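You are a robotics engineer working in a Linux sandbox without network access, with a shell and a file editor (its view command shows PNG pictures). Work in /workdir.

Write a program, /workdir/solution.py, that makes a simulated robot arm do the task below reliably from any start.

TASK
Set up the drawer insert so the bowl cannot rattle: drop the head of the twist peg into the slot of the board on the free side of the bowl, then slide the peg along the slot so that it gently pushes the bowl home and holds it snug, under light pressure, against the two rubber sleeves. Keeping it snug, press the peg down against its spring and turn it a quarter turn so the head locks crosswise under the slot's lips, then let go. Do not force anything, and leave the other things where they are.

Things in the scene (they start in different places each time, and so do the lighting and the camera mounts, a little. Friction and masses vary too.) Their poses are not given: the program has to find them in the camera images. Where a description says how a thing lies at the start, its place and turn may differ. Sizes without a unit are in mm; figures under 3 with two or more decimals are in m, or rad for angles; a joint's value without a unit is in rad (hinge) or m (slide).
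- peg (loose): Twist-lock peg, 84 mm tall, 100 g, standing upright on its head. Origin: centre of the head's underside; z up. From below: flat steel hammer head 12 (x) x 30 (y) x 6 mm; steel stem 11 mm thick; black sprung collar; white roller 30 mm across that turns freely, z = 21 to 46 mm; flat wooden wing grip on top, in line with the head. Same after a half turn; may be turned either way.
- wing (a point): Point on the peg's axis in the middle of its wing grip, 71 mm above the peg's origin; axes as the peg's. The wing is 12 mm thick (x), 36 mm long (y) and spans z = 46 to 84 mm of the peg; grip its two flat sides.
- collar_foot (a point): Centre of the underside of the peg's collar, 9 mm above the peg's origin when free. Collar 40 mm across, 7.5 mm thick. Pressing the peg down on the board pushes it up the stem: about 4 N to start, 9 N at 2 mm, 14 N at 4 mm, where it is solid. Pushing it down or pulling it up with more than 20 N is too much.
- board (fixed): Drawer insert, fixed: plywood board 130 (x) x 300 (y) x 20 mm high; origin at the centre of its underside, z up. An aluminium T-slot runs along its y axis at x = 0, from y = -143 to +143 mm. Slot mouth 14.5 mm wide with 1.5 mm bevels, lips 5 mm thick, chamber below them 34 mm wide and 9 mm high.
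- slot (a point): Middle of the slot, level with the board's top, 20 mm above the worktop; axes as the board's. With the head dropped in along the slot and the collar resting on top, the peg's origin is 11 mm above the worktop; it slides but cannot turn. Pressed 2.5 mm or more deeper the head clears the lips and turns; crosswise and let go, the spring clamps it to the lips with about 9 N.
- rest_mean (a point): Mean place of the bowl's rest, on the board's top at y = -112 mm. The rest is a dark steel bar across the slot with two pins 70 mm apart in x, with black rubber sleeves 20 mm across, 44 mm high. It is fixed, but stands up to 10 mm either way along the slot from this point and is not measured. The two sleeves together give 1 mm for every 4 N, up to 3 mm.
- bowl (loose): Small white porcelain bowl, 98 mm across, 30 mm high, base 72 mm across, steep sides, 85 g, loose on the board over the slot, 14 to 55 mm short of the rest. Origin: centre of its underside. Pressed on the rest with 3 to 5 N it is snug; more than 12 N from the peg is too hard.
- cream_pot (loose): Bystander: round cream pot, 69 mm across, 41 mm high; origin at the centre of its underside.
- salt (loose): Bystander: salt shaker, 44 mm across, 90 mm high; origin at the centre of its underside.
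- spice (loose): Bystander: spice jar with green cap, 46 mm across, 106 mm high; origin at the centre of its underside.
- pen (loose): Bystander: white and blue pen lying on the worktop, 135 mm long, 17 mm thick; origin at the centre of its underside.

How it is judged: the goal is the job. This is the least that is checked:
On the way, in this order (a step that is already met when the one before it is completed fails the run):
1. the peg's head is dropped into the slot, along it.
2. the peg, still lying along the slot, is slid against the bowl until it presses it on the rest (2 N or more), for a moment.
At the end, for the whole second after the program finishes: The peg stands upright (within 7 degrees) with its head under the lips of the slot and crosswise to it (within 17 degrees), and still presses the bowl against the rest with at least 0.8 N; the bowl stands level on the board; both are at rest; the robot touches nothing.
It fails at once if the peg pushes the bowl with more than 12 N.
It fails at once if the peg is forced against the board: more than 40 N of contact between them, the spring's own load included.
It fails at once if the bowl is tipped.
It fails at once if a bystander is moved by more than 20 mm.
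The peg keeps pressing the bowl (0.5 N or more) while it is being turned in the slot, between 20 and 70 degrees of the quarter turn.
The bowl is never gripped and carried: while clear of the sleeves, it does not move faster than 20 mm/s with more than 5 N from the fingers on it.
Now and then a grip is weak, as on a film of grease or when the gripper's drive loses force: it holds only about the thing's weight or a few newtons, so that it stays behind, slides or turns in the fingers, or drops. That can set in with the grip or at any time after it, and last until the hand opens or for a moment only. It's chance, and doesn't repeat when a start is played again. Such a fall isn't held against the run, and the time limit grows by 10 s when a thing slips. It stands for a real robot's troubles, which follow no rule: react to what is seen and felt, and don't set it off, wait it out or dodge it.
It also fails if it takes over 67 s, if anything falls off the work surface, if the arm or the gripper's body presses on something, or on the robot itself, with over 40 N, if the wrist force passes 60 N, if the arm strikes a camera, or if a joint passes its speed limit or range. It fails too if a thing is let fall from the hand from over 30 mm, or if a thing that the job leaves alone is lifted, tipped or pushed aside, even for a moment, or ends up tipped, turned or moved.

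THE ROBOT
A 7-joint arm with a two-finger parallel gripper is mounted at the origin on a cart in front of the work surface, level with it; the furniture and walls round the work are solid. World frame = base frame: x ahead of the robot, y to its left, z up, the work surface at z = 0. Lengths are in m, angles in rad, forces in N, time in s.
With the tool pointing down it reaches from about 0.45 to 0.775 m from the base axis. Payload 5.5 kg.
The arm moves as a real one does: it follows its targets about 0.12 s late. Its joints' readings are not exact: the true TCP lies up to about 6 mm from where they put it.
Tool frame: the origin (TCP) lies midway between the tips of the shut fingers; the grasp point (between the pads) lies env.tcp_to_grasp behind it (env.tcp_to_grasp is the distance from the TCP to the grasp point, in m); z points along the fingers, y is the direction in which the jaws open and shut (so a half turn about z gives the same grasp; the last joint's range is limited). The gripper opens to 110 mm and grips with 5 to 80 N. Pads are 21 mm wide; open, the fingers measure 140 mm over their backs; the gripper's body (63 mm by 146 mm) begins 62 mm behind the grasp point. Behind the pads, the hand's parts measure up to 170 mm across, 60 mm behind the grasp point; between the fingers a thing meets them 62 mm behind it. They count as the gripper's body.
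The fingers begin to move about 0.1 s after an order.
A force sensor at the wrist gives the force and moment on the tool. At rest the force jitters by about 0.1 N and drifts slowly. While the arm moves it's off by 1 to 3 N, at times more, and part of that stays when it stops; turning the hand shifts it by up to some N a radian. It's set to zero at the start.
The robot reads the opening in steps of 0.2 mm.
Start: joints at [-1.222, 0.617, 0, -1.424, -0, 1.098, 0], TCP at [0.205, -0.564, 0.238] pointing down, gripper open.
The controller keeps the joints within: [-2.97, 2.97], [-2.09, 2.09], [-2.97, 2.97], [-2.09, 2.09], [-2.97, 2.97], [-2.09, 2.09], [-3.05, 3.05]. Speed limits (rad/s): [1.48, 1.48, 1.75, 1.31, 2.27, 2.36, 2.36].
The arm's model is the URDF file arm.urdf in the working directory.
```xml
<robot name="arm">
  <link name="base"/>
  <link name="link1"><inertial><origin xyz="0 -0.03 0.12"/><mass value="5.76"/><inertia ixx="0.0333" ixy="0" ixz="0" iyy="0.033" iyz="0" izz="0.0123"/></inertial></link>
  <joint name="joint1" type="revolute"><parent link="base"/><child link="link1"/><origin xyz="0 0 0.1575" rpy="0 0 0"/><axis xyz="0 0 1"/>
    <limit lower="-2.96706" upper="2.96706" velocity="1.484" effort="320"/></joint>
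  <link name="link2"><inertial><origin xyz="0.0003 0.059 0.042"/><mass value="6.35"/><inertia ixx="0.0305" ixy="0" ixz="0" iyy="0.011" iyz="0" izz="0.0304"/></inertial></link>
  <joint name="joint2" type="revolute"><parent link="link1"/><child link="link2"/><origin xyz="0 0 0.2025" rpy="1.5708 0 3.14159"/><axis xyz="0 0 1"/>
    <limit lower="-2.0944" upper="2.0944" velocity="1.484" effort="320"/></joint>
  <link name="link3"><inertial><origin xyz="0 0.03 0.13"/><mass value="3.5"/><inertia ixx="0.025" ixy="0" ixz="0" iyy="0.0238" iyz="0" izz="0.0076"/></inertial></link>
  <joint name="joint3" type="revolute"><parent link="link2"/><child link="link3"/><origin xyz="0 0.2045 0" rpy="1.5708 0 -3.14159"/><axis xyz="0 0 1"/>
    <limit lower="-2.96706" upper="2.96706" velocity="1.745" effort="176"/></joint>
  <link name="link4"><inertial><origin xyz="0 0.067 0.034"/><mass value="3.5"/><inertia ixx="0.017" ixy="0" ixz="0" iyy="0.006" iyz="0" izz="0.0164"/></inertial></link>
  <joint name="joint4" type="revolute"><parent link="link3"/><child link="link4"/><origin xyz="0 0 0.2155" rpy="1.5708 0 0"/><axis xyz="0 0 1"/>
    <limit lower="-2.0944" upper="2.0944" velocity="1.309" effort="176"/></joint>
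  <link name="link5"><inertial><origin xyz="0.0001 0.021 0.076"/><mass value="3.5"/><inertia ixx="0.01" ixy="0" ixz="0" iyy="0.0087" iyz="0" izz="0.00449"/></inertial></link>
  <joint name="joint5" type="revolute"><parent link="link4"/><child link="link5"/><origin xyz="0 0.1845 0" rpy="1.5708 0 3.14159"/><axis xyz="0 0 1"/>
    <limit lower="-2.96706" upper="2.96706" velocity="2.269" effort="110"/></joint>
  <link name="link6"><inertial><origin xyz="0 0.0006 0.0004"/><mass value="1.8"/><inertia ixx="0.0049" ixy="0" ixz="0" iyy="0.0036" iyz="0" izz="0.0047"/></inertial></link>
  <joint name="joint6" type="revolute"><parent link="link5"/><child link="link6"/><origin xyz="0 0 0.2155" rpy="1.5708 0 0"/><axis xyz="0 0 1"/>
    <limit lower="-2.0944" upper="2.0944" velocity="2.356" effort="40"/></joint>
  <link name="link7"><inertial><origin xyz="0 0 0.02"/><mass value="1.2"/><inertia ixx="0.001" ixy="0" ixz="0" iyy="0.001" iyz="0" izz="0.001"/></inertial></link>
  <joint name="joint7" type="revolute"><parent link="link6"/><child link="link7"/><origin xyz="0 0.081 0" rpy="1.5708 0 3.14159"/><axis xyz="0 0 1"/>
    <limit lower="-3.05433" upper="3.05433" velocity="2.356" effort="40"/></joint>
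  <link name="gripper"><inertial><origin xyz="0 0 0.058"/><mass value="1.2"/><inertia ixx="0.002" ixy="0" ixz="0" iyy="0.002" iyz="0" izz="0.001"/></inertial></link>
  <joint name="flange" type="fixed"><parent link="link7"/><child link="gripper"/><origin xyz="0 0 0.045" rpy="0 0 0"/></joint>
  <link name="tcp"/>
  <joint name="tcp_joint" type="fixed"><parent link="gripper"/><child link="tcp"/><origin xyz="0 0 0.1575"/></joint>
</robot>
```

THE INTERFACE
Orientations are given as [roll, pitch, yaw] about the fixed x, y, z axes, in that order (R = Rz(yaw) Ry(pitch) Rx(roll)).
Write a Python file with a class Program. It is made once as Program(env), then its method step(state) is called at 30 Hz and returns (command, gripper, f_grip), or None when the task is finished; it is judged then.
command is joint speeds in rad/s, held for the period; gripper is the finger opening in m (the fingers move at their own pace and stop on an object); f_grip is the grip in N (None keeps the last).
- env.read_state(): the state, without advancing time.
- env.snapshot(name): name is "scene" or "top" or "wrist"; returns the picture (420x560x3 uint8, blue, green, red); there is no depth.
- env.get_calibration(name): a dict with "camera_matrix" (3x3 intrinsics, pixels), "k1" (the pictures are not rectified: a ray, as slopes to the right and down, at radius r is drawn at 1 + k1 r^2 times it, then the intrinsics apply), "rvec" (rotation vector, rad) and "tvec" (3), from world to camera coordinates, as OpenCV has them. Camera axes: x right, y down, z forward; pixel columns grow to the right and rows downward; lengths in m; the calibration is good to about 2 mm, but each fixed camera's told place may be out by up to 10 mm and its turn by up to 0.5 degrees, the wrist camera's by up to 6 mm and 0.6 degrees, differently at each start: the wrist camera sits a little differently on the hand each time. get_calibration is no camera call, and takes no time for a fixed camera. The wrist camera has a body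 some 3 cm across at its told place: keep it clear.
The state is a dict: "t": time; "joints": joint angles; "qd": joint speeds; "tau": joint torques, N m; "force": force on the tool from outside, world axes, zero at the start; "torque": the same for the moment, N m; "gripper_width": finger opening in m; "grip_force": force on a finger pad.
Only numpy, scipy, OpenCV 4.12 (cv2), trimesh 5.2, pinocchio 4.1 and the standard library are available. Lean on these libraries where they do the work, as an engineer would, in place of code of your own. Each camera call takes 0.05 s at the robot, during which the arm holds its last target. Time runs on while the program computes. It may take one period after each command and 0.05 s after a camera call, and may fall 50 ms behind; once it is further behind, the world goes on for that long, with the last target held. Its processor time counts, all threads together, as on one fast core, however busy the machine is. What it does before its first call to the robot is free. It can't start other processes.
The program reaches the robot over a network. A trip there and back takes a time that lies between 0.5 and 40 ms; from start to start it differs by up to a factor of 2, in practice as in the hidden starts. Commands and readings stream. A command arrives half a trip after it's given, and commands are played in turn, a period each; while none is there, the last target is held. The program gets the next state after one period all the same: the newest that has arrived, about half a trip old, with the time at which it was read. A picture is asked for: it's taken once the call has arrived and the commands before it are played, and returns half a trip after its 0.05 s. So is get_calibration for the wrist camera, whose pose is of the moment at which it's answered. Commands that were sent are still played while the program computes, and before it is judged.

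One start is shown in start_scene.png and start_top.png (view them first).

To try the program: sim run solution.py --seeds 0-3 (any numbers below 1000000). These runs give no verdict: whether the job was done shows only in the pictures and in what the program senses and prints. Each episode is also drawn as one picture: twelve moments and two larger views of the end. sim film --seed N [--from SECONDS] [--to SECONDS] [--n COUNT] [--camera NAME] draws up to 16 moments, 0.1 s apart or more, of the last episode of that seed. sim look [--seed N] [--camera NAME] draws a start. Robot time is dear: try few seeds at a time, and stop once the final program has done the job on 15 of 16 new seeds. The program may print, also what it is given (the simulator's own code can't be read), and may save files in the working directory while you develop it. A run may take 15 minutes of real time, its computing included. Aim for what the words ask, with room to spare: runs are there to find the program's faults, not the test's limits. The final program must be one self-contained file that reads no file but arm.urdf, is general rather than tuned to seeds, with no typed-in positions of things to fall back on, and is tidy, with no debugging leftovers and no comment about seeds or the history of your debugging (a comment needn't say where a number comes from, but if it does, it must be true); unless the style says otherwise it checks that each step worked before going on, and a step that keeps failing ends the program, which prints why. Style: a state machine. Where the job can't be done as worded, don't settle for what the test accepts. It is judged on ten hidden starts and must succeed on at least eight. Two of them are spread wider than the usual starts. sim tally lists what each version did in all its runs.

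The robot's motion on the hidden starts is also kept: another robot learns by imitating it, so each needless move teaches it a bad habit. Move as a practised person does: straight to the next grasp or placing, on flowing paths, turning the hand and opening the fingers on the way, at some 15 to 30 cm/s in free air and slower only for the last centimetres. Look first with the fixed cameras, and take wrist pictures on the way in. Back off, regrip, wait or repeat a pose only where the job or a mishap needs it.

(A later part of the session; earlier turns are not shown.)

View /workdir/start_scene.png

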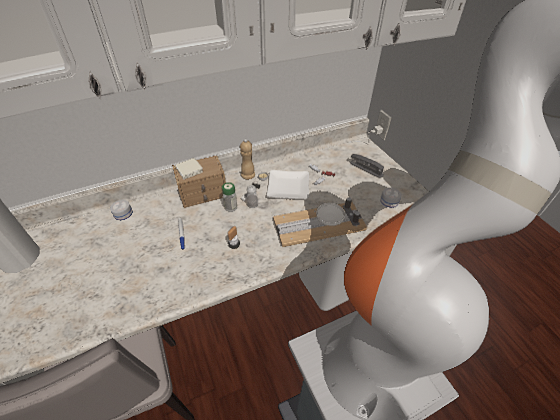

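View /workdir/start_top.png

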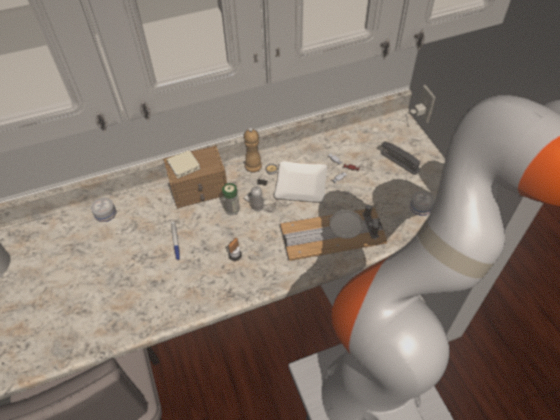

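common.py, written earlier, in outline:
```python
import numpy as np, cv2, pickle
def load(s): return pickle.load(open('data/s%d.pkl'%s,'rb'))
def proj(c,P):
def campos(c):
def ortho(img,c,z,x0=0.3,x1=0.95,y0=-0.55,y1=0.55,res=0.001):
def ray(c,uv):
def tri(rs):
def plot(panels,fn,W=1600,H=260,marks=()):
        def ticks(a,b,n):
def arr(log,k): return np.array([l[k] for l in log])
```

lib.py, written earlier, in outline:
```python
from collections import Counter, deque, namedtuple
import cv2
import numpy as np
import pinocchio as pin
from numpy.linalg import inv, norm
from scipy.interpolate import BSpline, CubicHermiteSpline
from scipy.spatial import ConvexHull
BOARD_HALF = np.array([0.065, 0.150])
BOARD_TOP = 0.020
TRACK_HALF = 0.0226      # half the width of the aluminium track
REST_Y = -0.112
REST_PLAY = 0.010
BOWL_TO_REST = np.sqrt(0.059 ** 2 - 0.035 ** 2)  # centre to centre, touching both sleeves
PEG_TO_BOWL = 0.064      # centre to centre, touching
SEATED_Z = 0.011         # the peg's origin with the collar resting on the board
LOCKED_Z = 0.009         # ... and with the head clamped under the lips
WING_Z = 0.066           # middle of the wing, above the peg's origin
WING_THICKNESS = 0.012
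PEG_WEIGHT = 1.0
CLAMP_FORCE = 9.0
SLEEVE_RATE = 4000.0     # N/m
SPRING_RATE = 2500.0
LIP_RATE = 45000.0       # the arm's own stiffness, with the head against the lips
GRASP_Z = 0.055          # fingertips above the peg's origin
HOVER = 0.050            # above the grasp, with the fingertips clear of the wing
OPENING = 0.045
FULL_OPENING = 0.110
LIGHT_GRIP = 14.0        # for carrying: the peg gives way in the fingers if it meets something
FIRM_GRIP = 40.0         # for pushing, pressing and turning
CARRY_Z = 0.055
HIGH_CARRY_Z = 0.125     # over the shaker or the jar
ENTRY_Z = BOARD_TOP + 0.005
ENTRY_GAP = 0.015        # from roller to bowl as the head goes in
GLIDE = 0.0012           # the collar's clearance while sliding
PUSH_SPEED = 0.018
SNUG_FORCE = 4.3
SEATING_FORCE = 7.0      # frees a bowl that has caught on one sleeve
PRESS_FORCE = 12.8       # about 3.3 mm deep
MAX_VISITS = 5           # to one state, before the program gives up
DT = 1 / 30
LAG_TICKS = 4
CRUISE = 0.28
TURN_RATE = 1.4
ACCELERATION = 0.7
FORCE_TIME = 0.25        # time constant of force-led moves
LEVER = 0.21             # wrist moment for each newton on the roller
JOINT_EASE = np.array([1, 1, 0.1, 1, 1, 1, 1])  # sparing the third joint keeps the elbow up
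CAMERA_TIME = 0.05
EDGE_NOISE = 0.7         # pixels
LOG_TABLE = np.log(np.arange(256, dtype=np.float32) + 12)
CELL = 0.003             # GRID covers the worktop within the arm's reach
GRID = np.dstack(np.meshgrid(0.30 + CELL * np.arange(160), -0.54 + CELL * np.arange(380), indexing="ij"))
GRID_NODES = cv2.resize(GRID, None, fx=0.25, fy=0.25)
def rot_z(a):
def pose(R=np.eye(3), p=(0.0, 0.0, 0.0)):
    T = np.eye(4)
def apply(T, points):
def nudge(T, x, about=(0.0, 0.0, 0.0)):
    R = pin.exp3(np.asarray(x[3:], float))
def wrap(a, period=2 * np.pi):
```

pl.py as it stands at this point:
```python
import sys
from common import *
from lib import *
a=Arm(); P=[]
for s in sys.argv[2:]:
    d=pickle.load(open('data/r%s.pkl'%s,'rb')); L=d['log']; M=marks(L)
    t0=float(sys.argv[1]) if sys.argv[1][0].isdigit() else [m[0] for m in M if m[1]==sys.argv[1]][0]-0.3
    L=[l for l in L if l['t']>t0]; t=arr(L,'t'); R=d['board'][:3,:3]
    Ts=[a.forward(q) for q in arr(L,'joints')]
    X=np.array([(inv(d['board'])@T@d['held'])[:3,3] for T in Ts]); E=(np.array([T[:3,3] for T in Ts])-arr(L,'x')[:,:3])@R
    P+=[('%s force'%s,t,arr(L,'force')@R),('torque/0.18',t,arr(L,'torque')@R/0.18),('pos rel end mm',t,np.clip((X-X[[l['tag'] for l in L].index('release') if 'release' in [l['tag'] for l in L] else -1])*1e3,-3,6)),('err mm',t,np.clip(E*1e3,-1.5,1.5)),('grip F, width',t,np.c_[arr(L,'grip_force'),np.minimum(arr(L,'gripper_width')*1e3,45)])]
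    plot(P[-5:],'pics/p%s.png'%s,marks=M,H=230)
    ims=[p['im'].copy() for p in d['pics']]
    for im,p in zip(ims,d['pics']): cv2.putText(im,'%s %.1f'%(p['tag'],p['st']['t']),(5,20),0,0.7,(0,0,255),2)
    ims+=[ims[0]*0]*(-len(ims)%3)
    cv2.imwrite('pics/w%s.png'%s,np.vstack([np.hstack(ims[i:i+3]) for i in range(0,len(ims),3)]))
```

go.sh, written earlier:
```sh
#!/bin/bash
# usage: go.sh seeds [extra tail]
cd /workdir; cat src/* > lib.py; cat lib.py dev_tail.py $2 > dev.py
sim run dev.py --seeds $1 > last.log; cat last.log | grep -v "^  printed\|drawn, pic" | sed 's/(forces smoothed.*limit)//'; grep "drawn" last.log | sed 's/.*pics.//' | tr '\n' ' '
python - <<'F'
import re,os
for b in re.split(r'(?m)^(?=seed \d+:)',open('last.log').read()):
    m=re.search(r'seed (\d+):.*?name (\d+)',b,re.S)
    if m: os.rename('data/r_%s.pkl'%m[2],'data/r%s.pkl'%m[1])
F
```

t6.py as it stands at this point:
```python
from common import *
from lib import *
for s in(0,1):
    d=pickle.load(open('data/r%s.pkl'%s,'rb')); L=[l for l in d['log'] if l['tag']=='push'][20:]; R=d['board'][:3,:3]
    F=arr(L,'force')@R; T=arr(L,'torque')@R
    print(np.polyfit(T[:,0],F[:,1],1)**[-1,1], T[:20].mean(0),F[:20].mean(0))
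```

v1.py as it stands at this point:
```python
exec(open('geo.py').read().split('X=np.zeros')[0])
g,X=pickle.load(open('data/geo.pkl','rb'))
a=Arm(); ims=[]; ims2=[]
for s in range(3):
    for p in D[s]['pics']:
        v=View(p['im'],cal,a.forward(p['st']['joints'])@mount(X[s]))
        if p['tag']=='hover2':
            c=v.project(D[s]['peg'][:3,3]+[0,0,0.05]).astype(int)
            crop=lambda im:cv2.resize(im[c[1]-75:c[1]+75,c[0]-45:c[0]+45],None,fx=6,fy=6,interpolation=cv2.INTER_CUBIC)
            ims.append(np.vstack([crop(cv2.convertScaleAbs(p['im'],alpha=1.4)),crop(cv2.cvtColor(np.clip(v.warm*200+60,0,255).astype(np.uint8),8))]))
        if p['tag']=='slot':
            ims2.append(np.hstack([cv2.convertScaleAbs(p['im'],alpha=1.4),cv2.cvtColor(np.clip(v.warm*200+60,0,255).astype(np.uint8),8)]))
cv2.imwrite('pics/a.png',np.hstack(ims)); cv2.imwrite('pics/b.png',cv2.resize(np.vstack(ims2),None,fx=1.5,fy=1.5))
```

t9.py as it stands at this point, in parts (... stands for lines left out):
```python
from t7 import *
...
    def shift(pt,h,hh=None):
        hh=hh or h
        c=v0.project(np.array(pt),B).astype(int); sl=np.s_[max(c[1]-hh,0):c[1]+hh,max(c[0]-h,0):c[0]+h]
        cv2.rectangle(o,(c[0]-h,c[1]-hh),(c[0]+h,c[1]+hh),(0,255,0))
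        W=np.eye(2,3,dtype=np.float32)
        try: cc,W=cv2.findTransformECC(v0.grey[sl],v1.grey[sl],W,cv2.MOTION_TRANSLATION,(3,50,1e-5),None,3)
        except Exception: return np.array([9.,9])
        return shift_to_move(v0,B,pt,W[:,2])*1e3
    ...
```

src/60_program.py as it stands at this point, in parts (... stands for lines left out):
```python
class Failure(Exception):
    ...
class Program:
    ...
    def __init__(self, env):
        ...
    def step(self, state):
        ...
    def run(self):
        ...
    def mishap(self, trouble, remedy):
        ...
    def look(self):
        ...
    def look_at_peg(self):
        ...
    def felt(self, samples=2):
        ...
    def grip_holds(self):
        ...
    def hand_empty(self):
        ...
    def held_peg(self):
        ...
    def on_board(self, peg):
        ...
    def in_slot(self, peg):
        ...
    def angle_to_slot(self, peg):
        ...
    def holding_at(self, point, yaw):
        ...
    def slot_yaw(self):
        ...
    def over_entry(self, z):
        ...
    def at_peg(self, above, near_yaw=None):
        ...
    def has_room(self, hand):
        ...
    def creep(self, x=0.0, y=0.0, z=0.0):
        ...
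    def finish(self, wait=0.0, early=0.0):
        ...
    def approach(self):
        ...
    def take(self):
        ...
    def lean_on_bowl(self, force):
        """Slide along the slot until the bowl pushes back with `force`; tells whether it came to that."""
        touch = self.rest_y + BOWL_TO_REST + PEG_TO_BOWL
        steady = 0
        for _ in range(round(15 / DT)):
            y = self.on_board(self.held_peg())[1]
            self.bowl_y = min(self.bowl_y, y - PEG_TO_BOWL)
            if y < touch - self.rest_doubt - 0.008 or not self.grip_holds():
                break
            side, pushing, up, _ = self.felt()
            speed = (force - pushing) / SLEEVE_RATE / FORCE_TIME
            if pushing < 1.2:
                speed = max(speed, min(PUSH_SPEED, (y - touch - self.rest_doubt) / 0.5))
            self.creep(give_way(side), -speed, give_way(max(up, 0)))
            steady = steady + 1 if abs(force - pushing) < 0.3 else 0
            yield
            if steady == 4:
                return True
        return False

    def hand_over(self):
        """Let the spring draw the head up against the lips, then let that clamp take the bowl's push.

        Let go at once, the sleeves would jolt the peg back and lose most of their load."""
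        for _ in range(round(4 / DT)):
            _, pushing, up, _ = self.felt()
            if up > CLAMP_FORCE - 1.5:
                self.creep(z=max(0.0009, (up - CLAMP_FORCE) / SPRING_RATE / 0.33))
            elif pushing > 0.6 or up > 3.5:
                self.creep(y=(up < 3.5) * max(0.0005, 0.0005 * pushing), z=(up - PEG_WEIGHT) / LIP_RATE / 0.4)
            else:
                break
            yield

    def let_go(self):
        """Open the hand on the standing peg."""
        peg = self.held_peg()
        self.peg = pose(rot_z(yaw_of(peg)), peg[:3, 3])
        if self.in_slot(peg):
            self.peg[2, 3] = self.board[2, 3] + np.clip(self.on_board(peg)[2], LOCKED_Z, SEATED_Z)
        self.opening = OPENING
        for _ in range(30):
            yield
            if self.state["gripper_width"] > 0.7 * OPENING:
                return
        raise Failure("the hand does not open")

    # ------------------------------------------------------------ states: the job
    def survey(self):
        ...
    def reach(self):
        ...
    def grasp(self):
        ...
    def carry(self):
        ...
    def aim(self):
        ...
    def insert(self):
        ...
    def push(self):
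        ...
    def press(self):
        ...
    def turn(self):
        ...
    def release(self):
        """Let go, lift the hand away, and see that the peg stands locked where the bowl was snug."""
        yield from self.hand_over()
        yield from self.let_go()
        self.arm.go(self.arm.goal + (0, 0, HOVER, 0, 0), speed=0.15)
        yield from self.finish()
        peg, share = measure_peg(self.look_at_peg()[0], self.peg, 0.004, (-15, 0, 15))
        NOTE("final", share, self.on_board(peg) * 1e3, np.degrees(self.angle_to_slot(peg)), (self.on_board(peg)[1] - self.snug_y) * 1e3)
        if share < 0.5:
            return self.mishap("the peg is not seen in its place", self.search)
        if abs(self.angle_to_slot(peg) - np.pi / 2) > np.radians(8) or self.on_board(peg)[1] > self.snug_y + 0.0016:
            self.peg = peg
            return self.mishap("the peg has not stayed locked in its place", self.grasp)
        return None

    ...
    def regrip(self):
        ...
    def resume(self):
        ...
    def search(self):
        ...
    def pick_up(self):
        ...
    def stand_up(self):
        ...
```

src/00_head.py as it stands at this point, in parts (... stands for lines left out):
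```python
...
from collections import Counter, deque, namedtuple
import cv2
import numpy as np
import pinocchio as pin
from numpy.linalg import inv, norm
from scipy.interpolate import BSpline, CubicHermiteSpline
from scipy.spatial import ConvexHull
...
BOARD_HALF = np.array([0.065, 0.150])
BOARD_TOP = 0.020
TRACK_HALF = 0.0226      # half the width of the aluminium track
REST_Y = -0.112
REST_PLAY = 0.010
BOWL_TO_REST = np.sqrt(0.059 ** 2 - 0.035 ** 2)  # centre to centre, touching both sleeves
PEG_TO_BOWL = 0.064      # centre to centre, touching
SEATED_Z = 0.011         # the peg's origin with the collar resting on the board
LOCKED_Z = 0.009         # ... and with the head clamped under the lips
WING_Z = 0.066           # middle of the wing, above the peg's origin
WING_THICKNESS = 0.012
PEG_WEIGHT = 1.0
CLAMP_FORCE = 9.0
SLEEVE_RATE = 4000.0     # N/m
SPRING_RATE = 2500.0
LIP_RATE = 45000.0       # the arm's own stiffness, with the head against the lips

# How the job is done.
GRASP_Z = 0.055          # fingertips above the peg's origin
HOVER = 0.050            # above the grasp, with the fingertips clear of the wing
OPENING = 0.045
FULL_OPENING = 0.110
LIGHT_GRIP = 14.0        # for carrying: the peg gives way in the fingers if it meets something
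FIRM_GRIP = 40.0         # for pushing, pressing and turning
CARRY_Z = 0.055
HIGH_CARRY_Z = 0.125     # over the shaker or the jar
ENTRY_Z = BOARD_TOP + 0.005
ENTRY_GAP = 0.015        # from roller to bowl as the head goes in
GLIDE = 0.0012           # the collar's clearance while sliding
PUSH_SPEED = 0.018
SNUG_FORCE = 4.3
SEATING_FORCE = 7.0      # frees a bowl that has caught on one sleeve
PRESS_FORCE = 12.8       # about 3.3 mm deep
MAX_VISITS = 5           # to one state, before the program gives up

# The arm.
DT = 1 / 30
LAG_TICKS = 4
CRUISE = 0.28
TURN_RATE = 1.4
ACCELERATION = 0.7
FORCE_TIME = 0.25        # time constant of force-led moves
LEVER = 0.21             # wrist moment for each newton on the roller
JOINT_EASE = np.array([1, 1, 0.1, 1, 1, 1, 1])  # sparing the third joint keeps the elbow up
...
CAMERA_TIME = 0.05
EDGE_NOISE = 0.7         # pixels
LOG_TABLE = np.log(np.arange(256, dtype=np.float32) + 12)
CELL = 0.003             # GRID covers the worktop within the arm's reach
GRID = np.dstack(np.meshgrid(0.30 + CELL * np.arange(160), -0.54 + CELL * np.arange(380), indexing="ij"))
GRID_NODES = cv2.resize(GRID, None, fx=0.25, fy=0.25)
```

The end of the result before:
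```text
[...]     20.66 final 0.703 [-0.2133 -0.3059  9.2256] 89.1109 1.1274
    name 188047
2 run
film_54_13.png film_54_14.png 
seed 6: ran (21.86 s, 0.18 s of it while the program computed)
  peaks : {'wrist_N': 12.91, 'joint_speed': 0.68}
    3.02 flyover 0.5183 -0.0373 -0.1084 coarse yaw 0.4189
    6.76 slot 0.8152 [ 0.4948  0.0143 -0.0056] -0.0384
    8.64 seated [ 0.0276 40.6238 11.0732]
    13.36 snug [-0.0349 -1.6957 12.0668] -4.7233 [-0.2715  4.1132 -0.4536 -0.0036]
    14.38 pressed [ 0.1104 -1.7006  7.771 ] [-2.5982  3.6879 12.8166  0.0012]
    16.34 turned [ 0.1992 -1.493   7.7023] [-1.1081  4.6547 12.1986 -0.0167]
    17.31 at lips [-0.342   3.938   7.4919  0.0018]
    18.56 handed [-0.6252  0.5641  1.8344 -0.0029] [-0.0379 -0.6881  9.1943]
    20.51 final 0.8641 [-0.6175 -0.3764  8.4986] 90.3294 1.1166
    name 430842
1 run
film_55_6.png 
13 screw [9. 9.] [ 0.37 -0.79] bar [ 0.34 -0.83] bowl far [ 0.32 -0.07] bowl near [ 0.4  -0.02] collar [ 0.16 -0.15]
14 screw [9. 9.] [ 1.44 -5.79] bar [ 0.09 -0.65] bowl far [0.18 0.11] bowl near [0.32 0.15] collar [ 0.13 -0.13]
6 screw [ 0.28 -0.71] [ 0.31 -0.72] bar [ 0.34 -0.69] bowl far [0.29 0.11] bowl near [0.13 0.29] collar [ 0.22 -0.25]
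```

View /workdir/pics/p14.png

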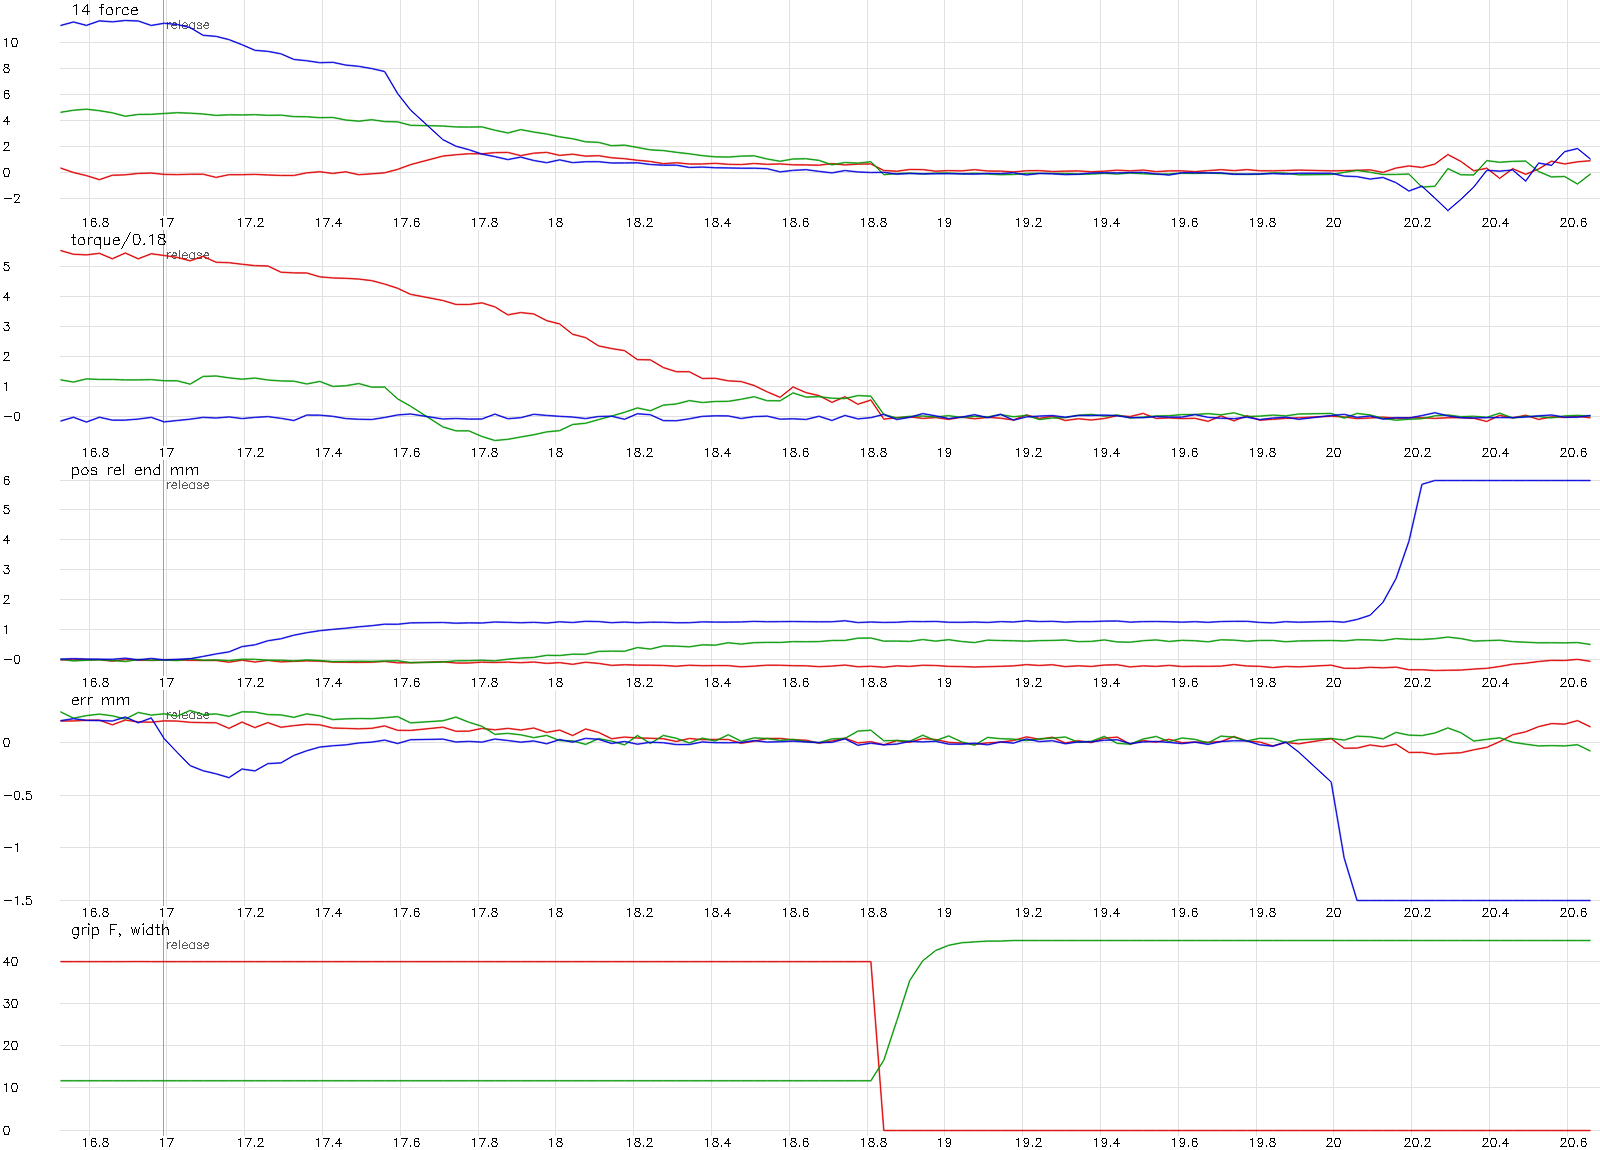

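```bash
cd /workdir; cp rel_tail.py rel2_tail.py; cat >> rel2_tail.py <<'E'
            s.opening=0; yield from s.finish(wait=0.6)
            s.name='sweep'
            def sw(v,T):
                for _ in range(int(T*30)):
                    s.creep(y=v,z=(s.felt()[2]-1)/45000/0.4); yield
            yield from sw(-0.001,1.2); yield from sw(0,0.7); yield from sw(0.001,4.5); yield from sw(0,0.7)
            s.name='release'; s.look(); s.name='sweep'
            yield from sw(-0.001,1.0); yield from sw(0,0.5)
            raise Failure('end')
E
./go.sh 13-14 rel2_tail.py | grep -v "along\|peg \|held\|->"; python t9.py 13 14; sed "s/v1=ps\[1\]/v1=ps[2]/; s/W=np.eye(2,3,dtype=np.float32)/W=np.eye(2,3,dtype=np.float32); W[0,2]=(7.0 if pt[2]<0.03 else 5.5)/" t9.py > t9b.py; python t9b.py 13 14; python - <<'E'
from common import *
from lib import *
a=Arm();P=[]
for s in(13,14):
    d=pickle.load(open('data/r%s.pkl'%s,'rb')); M=marks(d['log']); t0=[m[0] for m in M if m[1]=='release'][0]
    L=[l for l in d['log'] if l['t']>t0]; t=arr(L,'t'); R=d['board'][:3,:3]
    y=np.array([(inv(d['board'])@a.forward(q))[1,3] for q in arr(L,'joints')])*1e3
    F=arr(L,'force')@R; T=arr(L,'torque')@R/0.21
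    P+=[('Fx Fy Tx/.21',t,np.c_[F[:,0],F[:,1],T[:,0]]),('y',t,y-y[0])]
plot(P,'pics/b.png',marks=M,H=330)
E
```

View /workdir/pics/b.png

```text
seed 13: ran (30.3 s, 0.18 s of it while the program computed)
  peaks : {'wrist_N': 12.71, 'joint_speed': 0.68}
    2.76 flyover 0.5183 -0.0194 -0.1042 coarse yaw 0.2094
    6.72 slot 0.8276 [ 0.5008 -0.0586 -0.0054] -0.02
    8.47 seated [-0.0052 58.9919 11.7531]
    13.32 snug [-0.1703  5.4363 12.1237] -1.9108 [-0.0045  4.0677 -0.0411  0.006 ]
    14.38 pressed [0.0217 5.3933 7.7933] [-2.453   3.7517 12.7544  0.0026]
    16.34 turned [0.1357 5.6515 7.7241] [-0.8708  4.8837 12.3328 -0.0211]
    17.18 at lips [ 0.2695  4.391   7.1503 -0.0164]
    18.50 handed [-0.2784  0.4968  1.6594 -0.0284] [-0.1545  6.5471  9.2157]
    Gave up in sweep: end.
    name 542887
seed 14: ran (30.46 s, 0.18 s of it while the program computed)
  peaks : {'wrist_N': 13.06, 'joint_speed': 0.68}
    2.78 flyover 0.5728 -0.0282 -0.1105 coarse yaw 0.1047
    7.42 slot 0.8352 [ 0.4924 -0.0729 -0.0055] -0.0288
    9.14 seated [ 0.0426 50.1436 11.9462]
    14.03 snug [-0.1765 -1.9423 12.096 ] -2.9226 [-0.1211  4.1213  0.3223 -0.0038]
    15.01 pressed [-0.0795 -1.9996  7.8609] [-2.5072  4.8713 12.8044  0.0118]
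    16.98 turned [ 0.0852 -1.5769  7.7936] [-1.0944  4.6387 12.9758  0.0066]
    17.71 at lips [-0.4174  3.6039  7.0488  0.017 ]
    18.66 handed [-0.5118  0.5595  1.4127  0.0026] [-0.168  -0.953   9.1143]
    Gave up in sweep: end.
    name 188047
2 run
film_57_13.png film_57_14.png 
13 screw [9. 9.] [ 0.32 -0.77] bar [ 0.33 -0.81] bowl far [ 0.33 -0.06] bowl near [0.36 0.05] collar [ 0.14 -0.13]
14 screw [9. 9.] [ 0.31 -0.55] bar [ 0.1  -0.64] bowl far [0.16 0.14] bowl near [0.08 0.31] collar [ 0.08 -0.05]
13 screw [9. 9.] [ 0.25 -3.84] bar [ 0.38 -3.98] bowl far [ 0.93 -2.3 ] bowl near [-2.84 -0.56] collar [ 0.12 -0.29]
14 screw [-0.01 -3.7 ] [ 0.39 -3.42] bar [ 0.06 -3.73] bowl far [ 0.23 -2.17] bowl near [ 0.3  -1.92] collar [ 0.04 -0.22]
```

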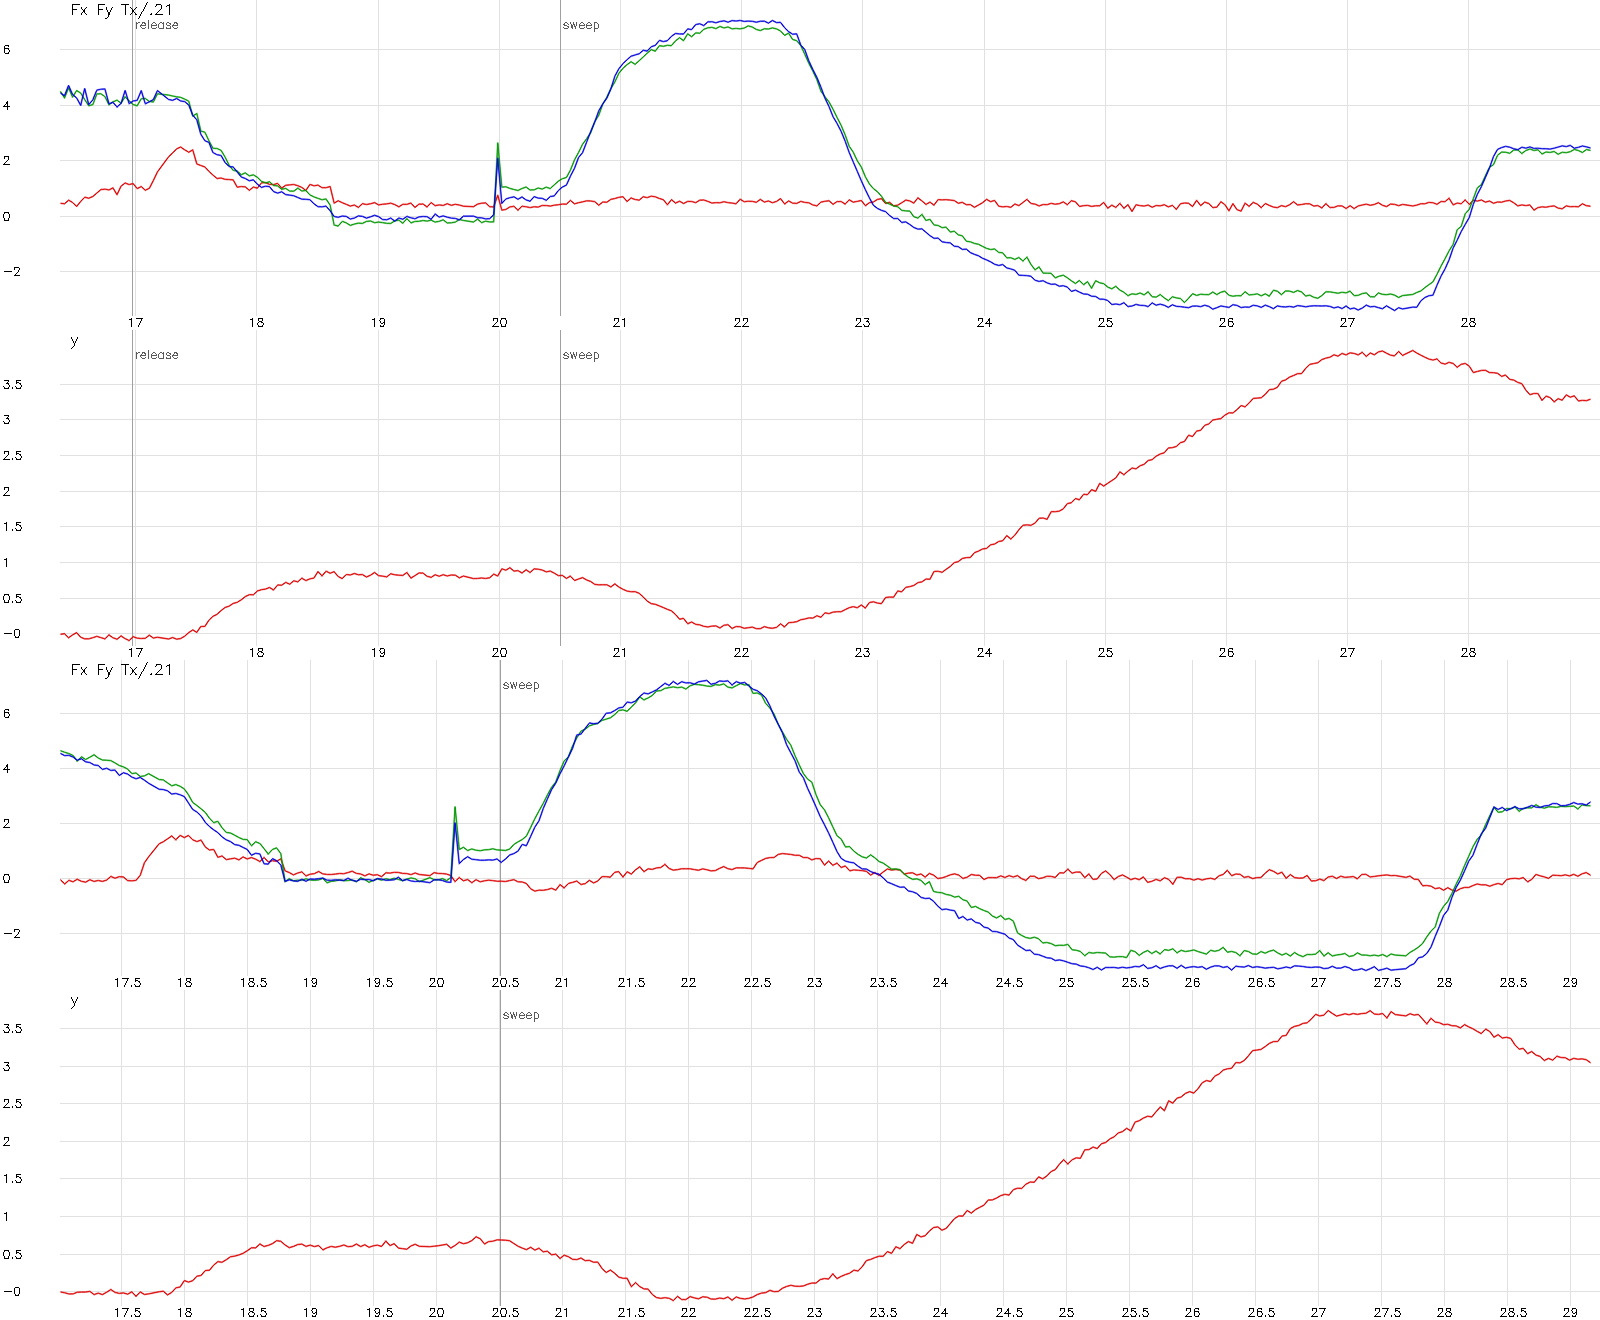

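```bash
cd /workdir; python - <<'E'
def sub(f,*pairs):
    s=open(f).read()
    for a,b in pairs:
        assert a in s,(f,a); s=s.replace(a,b)
    open(f,'w').write(s)
s=open('src/60_program.py').read()
a=s.index("    def hand_over(self)"); b=s.index("        peg = self.held_peg()\n        self.peg = pose(rot_z")
s=s[:a]+'''    def let_go(self):
        """Ease off the spring, if it is pressed, until the head meets the lips; then open the hand."""
        for _ in range(round(2 / DT)):
            spring = self.felt(1)[2]
            if spring < CLAMP_FORCE - 1.5:
                break
            self.creep(z=max(0.001, (spring - CLAMP_FORCE) / SPRING_RATE / 0.33))
            yield
'''+s[b:]
s=s.replace("        yield from self.hand_over()\n","").replace("self.rest_doubt - 0.008","self.rest_doubt - 0.009")
open('src/60_program.py','w').write(s)
sub('src/00_head.py',("LIP_RATE = 45000.0       # the arm's own stiffness, with the head against the lips\n",""),("SNUG_FORCE = 4.3","SNUG_FORCE = 4.0"))
E
./go.sh 18-21 | grep -v "along\|held\|->"; cat > mo.py <<'E'
import sys
from common import *
from lib import *
a=Arm();P=[]
for s in sys.argv[1:]:
    d=pickle.load(open('data/r%s.pkl'%s,'rb')); L=d['log']; M=marks(L); t=arr(L,'t'); Ts=np.array([a.forward(q) for q in arr(L,'joints')]); X=Ts[:,:3,3]
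    k=t<10.5
    v=norm(np.diff(X,axis=0),axis=1)/np.maximum(np.diff(t),1e-3); yaw=np.unwrap(np.arctan2(Ts[:,1,0],Ts[:,0,0]))
    P.append(('%s speed, z, yaw/10, width'%s,t[1:][k[1:]],np.c_[v,X[1:,2],yaw[1:]/10,arr(L,'gripper_width')[1:]][k[1:]]))
    i=[l['tag'] for l in L].index('carry'); dz=X[i:,2]-X[i,2]; dl=norm(X[i:,:2]-X[i,:2],axis=1)
    print(s,'lateral at lift 25/30/35:',[round(dl[np.argmax(dz>h)]*1e3,1) for h in(.025,.03,.035)],'max lift',dz.max().round(3),'q4',arr(L,'joints')[:,3].min().round(2),'q7',arr(L,'joints')[:,6].max().round(2),arr(L,'joints')[:,6].min().round(2))
    cam=np.array([apply(T,d['mount'][:3,3]) for T in Ts]); 
    dist=lambda p:np.min(norm(np.c_[np.maximum(0.278-p[:,0],0),np.maximum(p[:,1]+0.59,0)],axis=1))
    print('  wall: cam',dist(cam).round(3),dist(cam[:1]).round(3),'tcp',dist(X).round(3),dist(X[:1]).round(3))
plot(P,'pics/b.png',H=300)
E
python mo.py 18 19 20 21
```

View /workdir/pics/b.png

```text
seed 18: ran (19.47 s, 0.19 s of it while the program computed)
  peaks : {'wrist_N': 12.84, 'joint_speed': 0.68}
    3.13 flyover 0.5739 -0.0389 -0.1116 coarse yaw 1.5708
    4.17 peg 0.7727 [ 0.5056  0.3007 -0.0092] 1.53
    4.82 peg 1.0 [ 0.506   0.2994 -0.0071] 1.5594
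    7.47 slot 0.7835 [ 0.4535  0.0666 -0.0056] -0.0374
    9.22 seated [ 0.058  41.609  11.7606]
    13.43 snug [ 0.0873 -2.018  12.284 ] -1.9772 [ 0.2316  3.8303 -0.1713  0.0033]
    14.42 pressed [ 0.0986 -1.9706  8.0259] [-2.045   3.006  12.6726  0.0116]
    16.38 turned [ 0.3232 -1.9318  8.005 ] [-0.2104  4.3098 12.4696 -0.0152]
    18.12 final 0.8252 [ 0.2266 -0.9371  9.2689] 90.0332 0.9947
    Done: the peg is locked with the bowl snug.
    name 311930
seed 19: ran (20.11 s, 0.2 s of it while the program computed)
  peaks : {'wrist_N': 12.6, 'joint_speed': 0.68}
    2.81 flyover 0.5027 -0.0266 -0.1087 coarse yaw 0.7854
    4.38 peg 0.5698 [ 0.4765  0.3621 -0.0069] 0.6693
    5.03 peg 1.0 [ 0.4763  0.3584 -0.0067] 0.6738
    7.61 slot 0.7742 [ 0.4651 -0.0409 -0.0059] -0.0213
    9.36 seated [-0.0316 57.6959 11.7387]
    14.11 snug [-0.0436  1.3202 12.1294] -1.4063 [ 0.1073  3.8034 -0.0835  0.0056]
    15.09 pressed [0.0541 1.3275 7.982 ] [-2.451   3.2725 12.6661 -0.0038]
    17.06 turned [0.1612 1.5787 7.9076] [-0.9955  4.362  12.2606 -0.0175]
    18.76 final 0.9394 [0.1477 2.4377 9.6406] 89.7394 0.859
    Done: the peg is locked with the bowl snug.
    name 459244
seed 20: ran (21.68 s, 0.2 s of it while the program computed)
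  peaks : {'wrist_N': 13.4, 'joint_speed': 0.68}
    2.27 flyover 0.5135 -0.0313 -0.1218 coarse yaw -1.4137
    4.14 peg 0.9773 [ 0.4732  0.2998 -0.0058] -1.3278
    4.79 peg 0.9732 [ 0.4733  0.2998 -0.0057] -1.3378
    8.21 slot 0.8471 [ 0.4252 -0.1676 -0.005 ] -0.0326
    10.09 seated [ 0.0353 46.3891 11.0967]
    15.44 snug [ -0.1143 -13.5133  12.0276] -3.2502 [-0.2204  3.7899  0.0358  0.0106]
    16.46 pressed [  0.0378 -13.574    7.6463] [-2.2082  4.6586 12.7591 -0.0012]
    18.43 turned [  0.159  -13.5265   7.6065] [-0.6022  4.3347 12.3888 -0.0343]
    20.32 final 0.76 [ -0.4041 -12.6123   8.7413] 89.461 0.9142
    Done: the peg is locked with the bowl snug.
    name 148208
seed 21: ran (19.57 s, 0.19 s of it while the program computed)
  peaks : {'wrist_N': 12.46, 'joint_speed': 0.68}
    2.77 flyover 0.6154 -0.026 -0.1015 coarse yaw 1.3614
    3.80 peg 0.9888 [ 0.4725  0.1941 -0.0061] 1.2752
    4.45 peg 0.9643 [ 0.4725  0.1938 -0.0059] 1.2672
    6.90 slot 0.8111 [ 0.5098 -0.0621 -0.0058] -0.027
    8.75 seated [ 0.0021 52.052  11.2542]
    13.63 snug [-0.0393  6.0954 12.0852] -3.8362 [-0.1557  3.7934  0.2705 -0.0077]
    14.62 pressed [0.1435 6.1207 8.0246] [-2.6427  3.4256 12.5249 -0.0078]
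    16.58 turned [0.1633 6.1124 7.9137] [-0.5889  3.981  11.9615 -0.027 ]
    18.22 final 0.8485 [-0.2643  6.7398  8.4087] 89.5993 0.6274
    Done: the peg is locked with the bowl snug.
    name 464491
4 run
film_61_18.png film_61_19.png film_61_20.png film_61_21.png 
18 lateral at lift 25/30/35: [np.float64(1.1), np.float64(1.1), np.float64(2.3)] max lift 0.058 q4 -1.96 q7 2.06 -0.0
  wall: cam 0.031 0.038 tcp 0.077 0.077
19 lateral at lift 25/30/35: [np.float64(1.5), np.float64(1.5), np.float64(3.6)] max lift 0.058 q4 -1.93 q7 1.88 -0.0
  wall: cam 0.035 0.042 tcp 0.077 0.077
20 lateral at lift 25/30/35: [np.float64(0.2), np.float64(0.2), np.float64(0.2)] max lift 0.125 q4 -2.0 q7 1.3 -0.39
  wall: cam 0.033 0.04 tcp 0.077 0.077
21 lateral at lift 25/30/35: [np.float64(1.1), np.float64(1.1), np.float64(2.6)] max lift 0.057 q4 -1.85 q7 1.81 -0.0
  wall: cam 0.035 0.041 tcp 0.077 0.077
```

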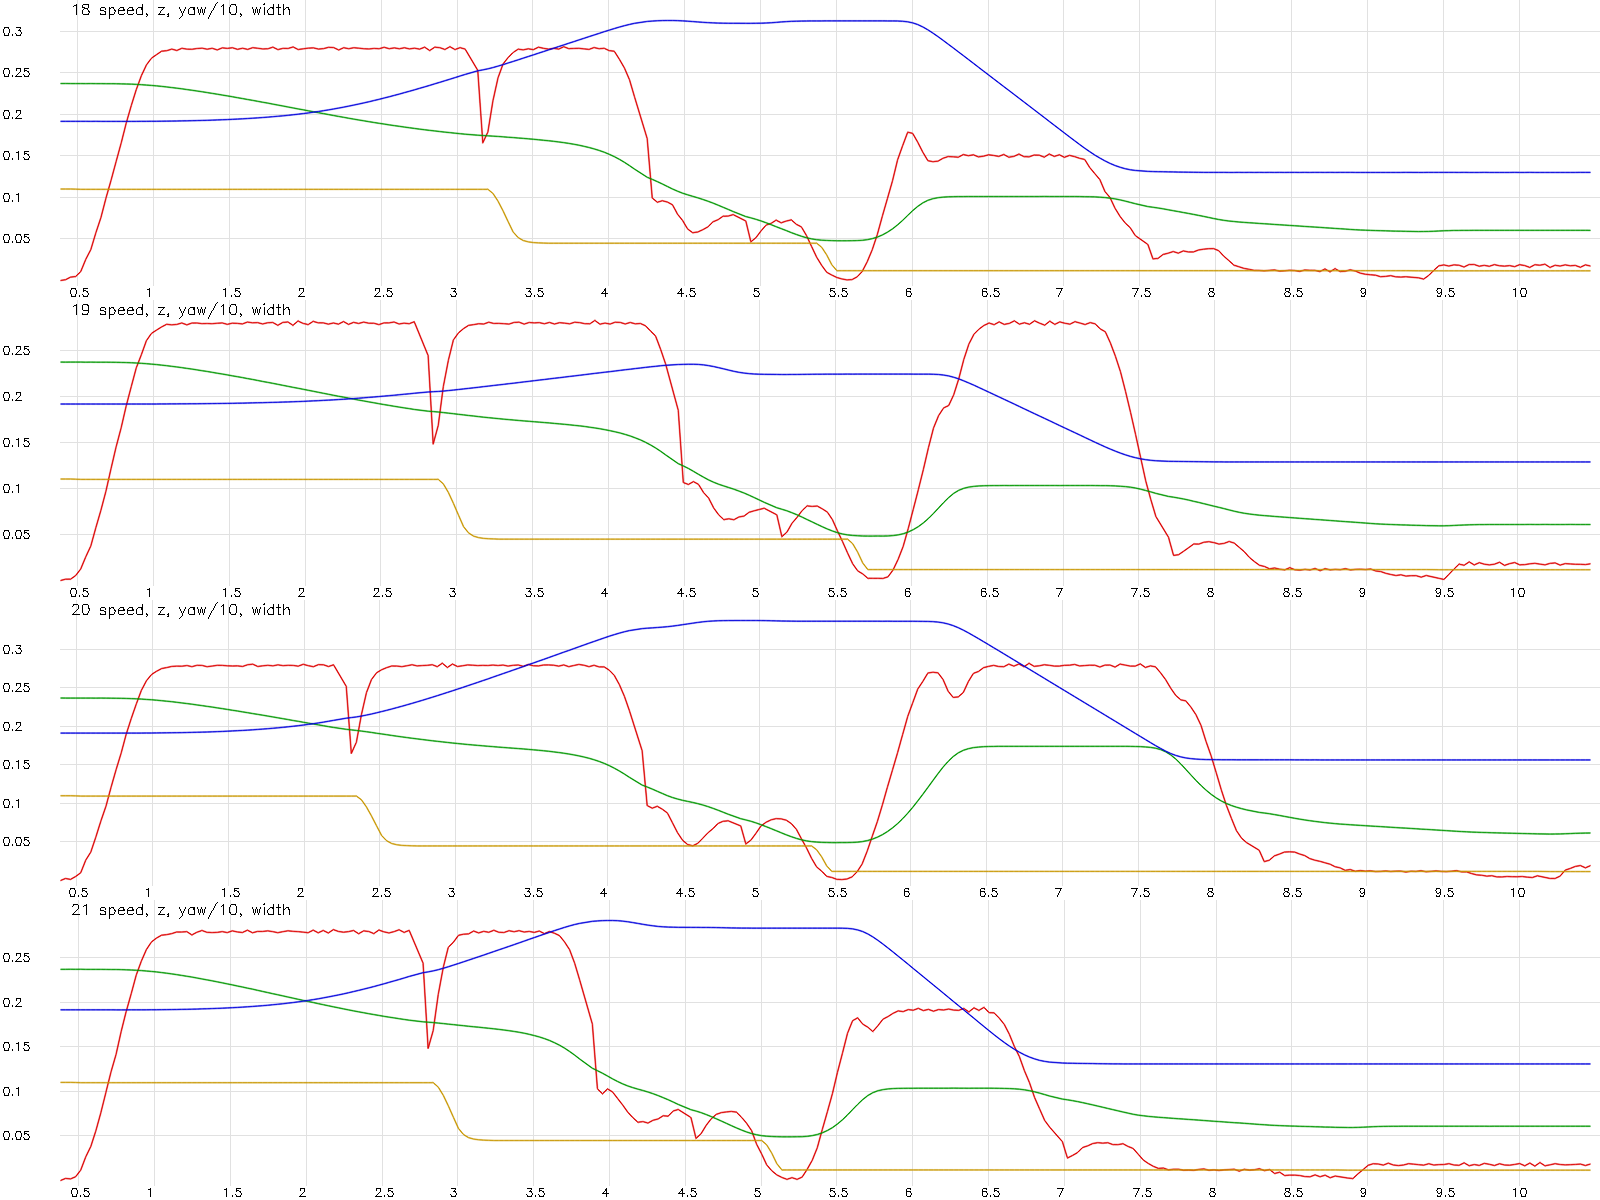

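```bash
cd /workdir; cat > t10.py <<'E'
import sys
from common import *
import lib
from lib import *
ims=[]
for s in sys.argv[1:]:
    d=pickle.load(open('data/r%s.pkl'%s,'rb'))
    vs=[View(im,c,calibration_pose(c)) for n,im,st,c in d['raw'][:2]]
    b=find_board(vs); p=find_peg(vs,b); T=find_tall_things(vs,b,p)
    o=np.dstack([vs[0].plan(vs[0].image[...,k].astype(np.float32),0) for k in range(3)]).astype(np.uint8)
    c=np.round((T-GRID[0,0])/CELL).astype(int); o[c[:,0],c[:,1]]=(0,0,255)
    e=apply(b,(0,0.05,0))[:2]; cv2.line(o,*[tuple(np.round((q-GRID[0,0])/CELL).astype(int)[::-1].tolist()) for q in(p[:2,3],e)],(255,0,0))
    ims.append(cv2.resize(o[::-1,::-1],None,fx=2,fy=2))
ims+=[ims[0]*0]*(len(ims)%2)
cv2.imwrite('pics/a.png',np.vstack([np.hstack(ims[i:i+2]) for i in range(0,len(ims),2)]))
E
python t10.py 20 21; python pl.py insert 19
```

View /workdir/pics/a.png

View /workdir/pics/w19.png

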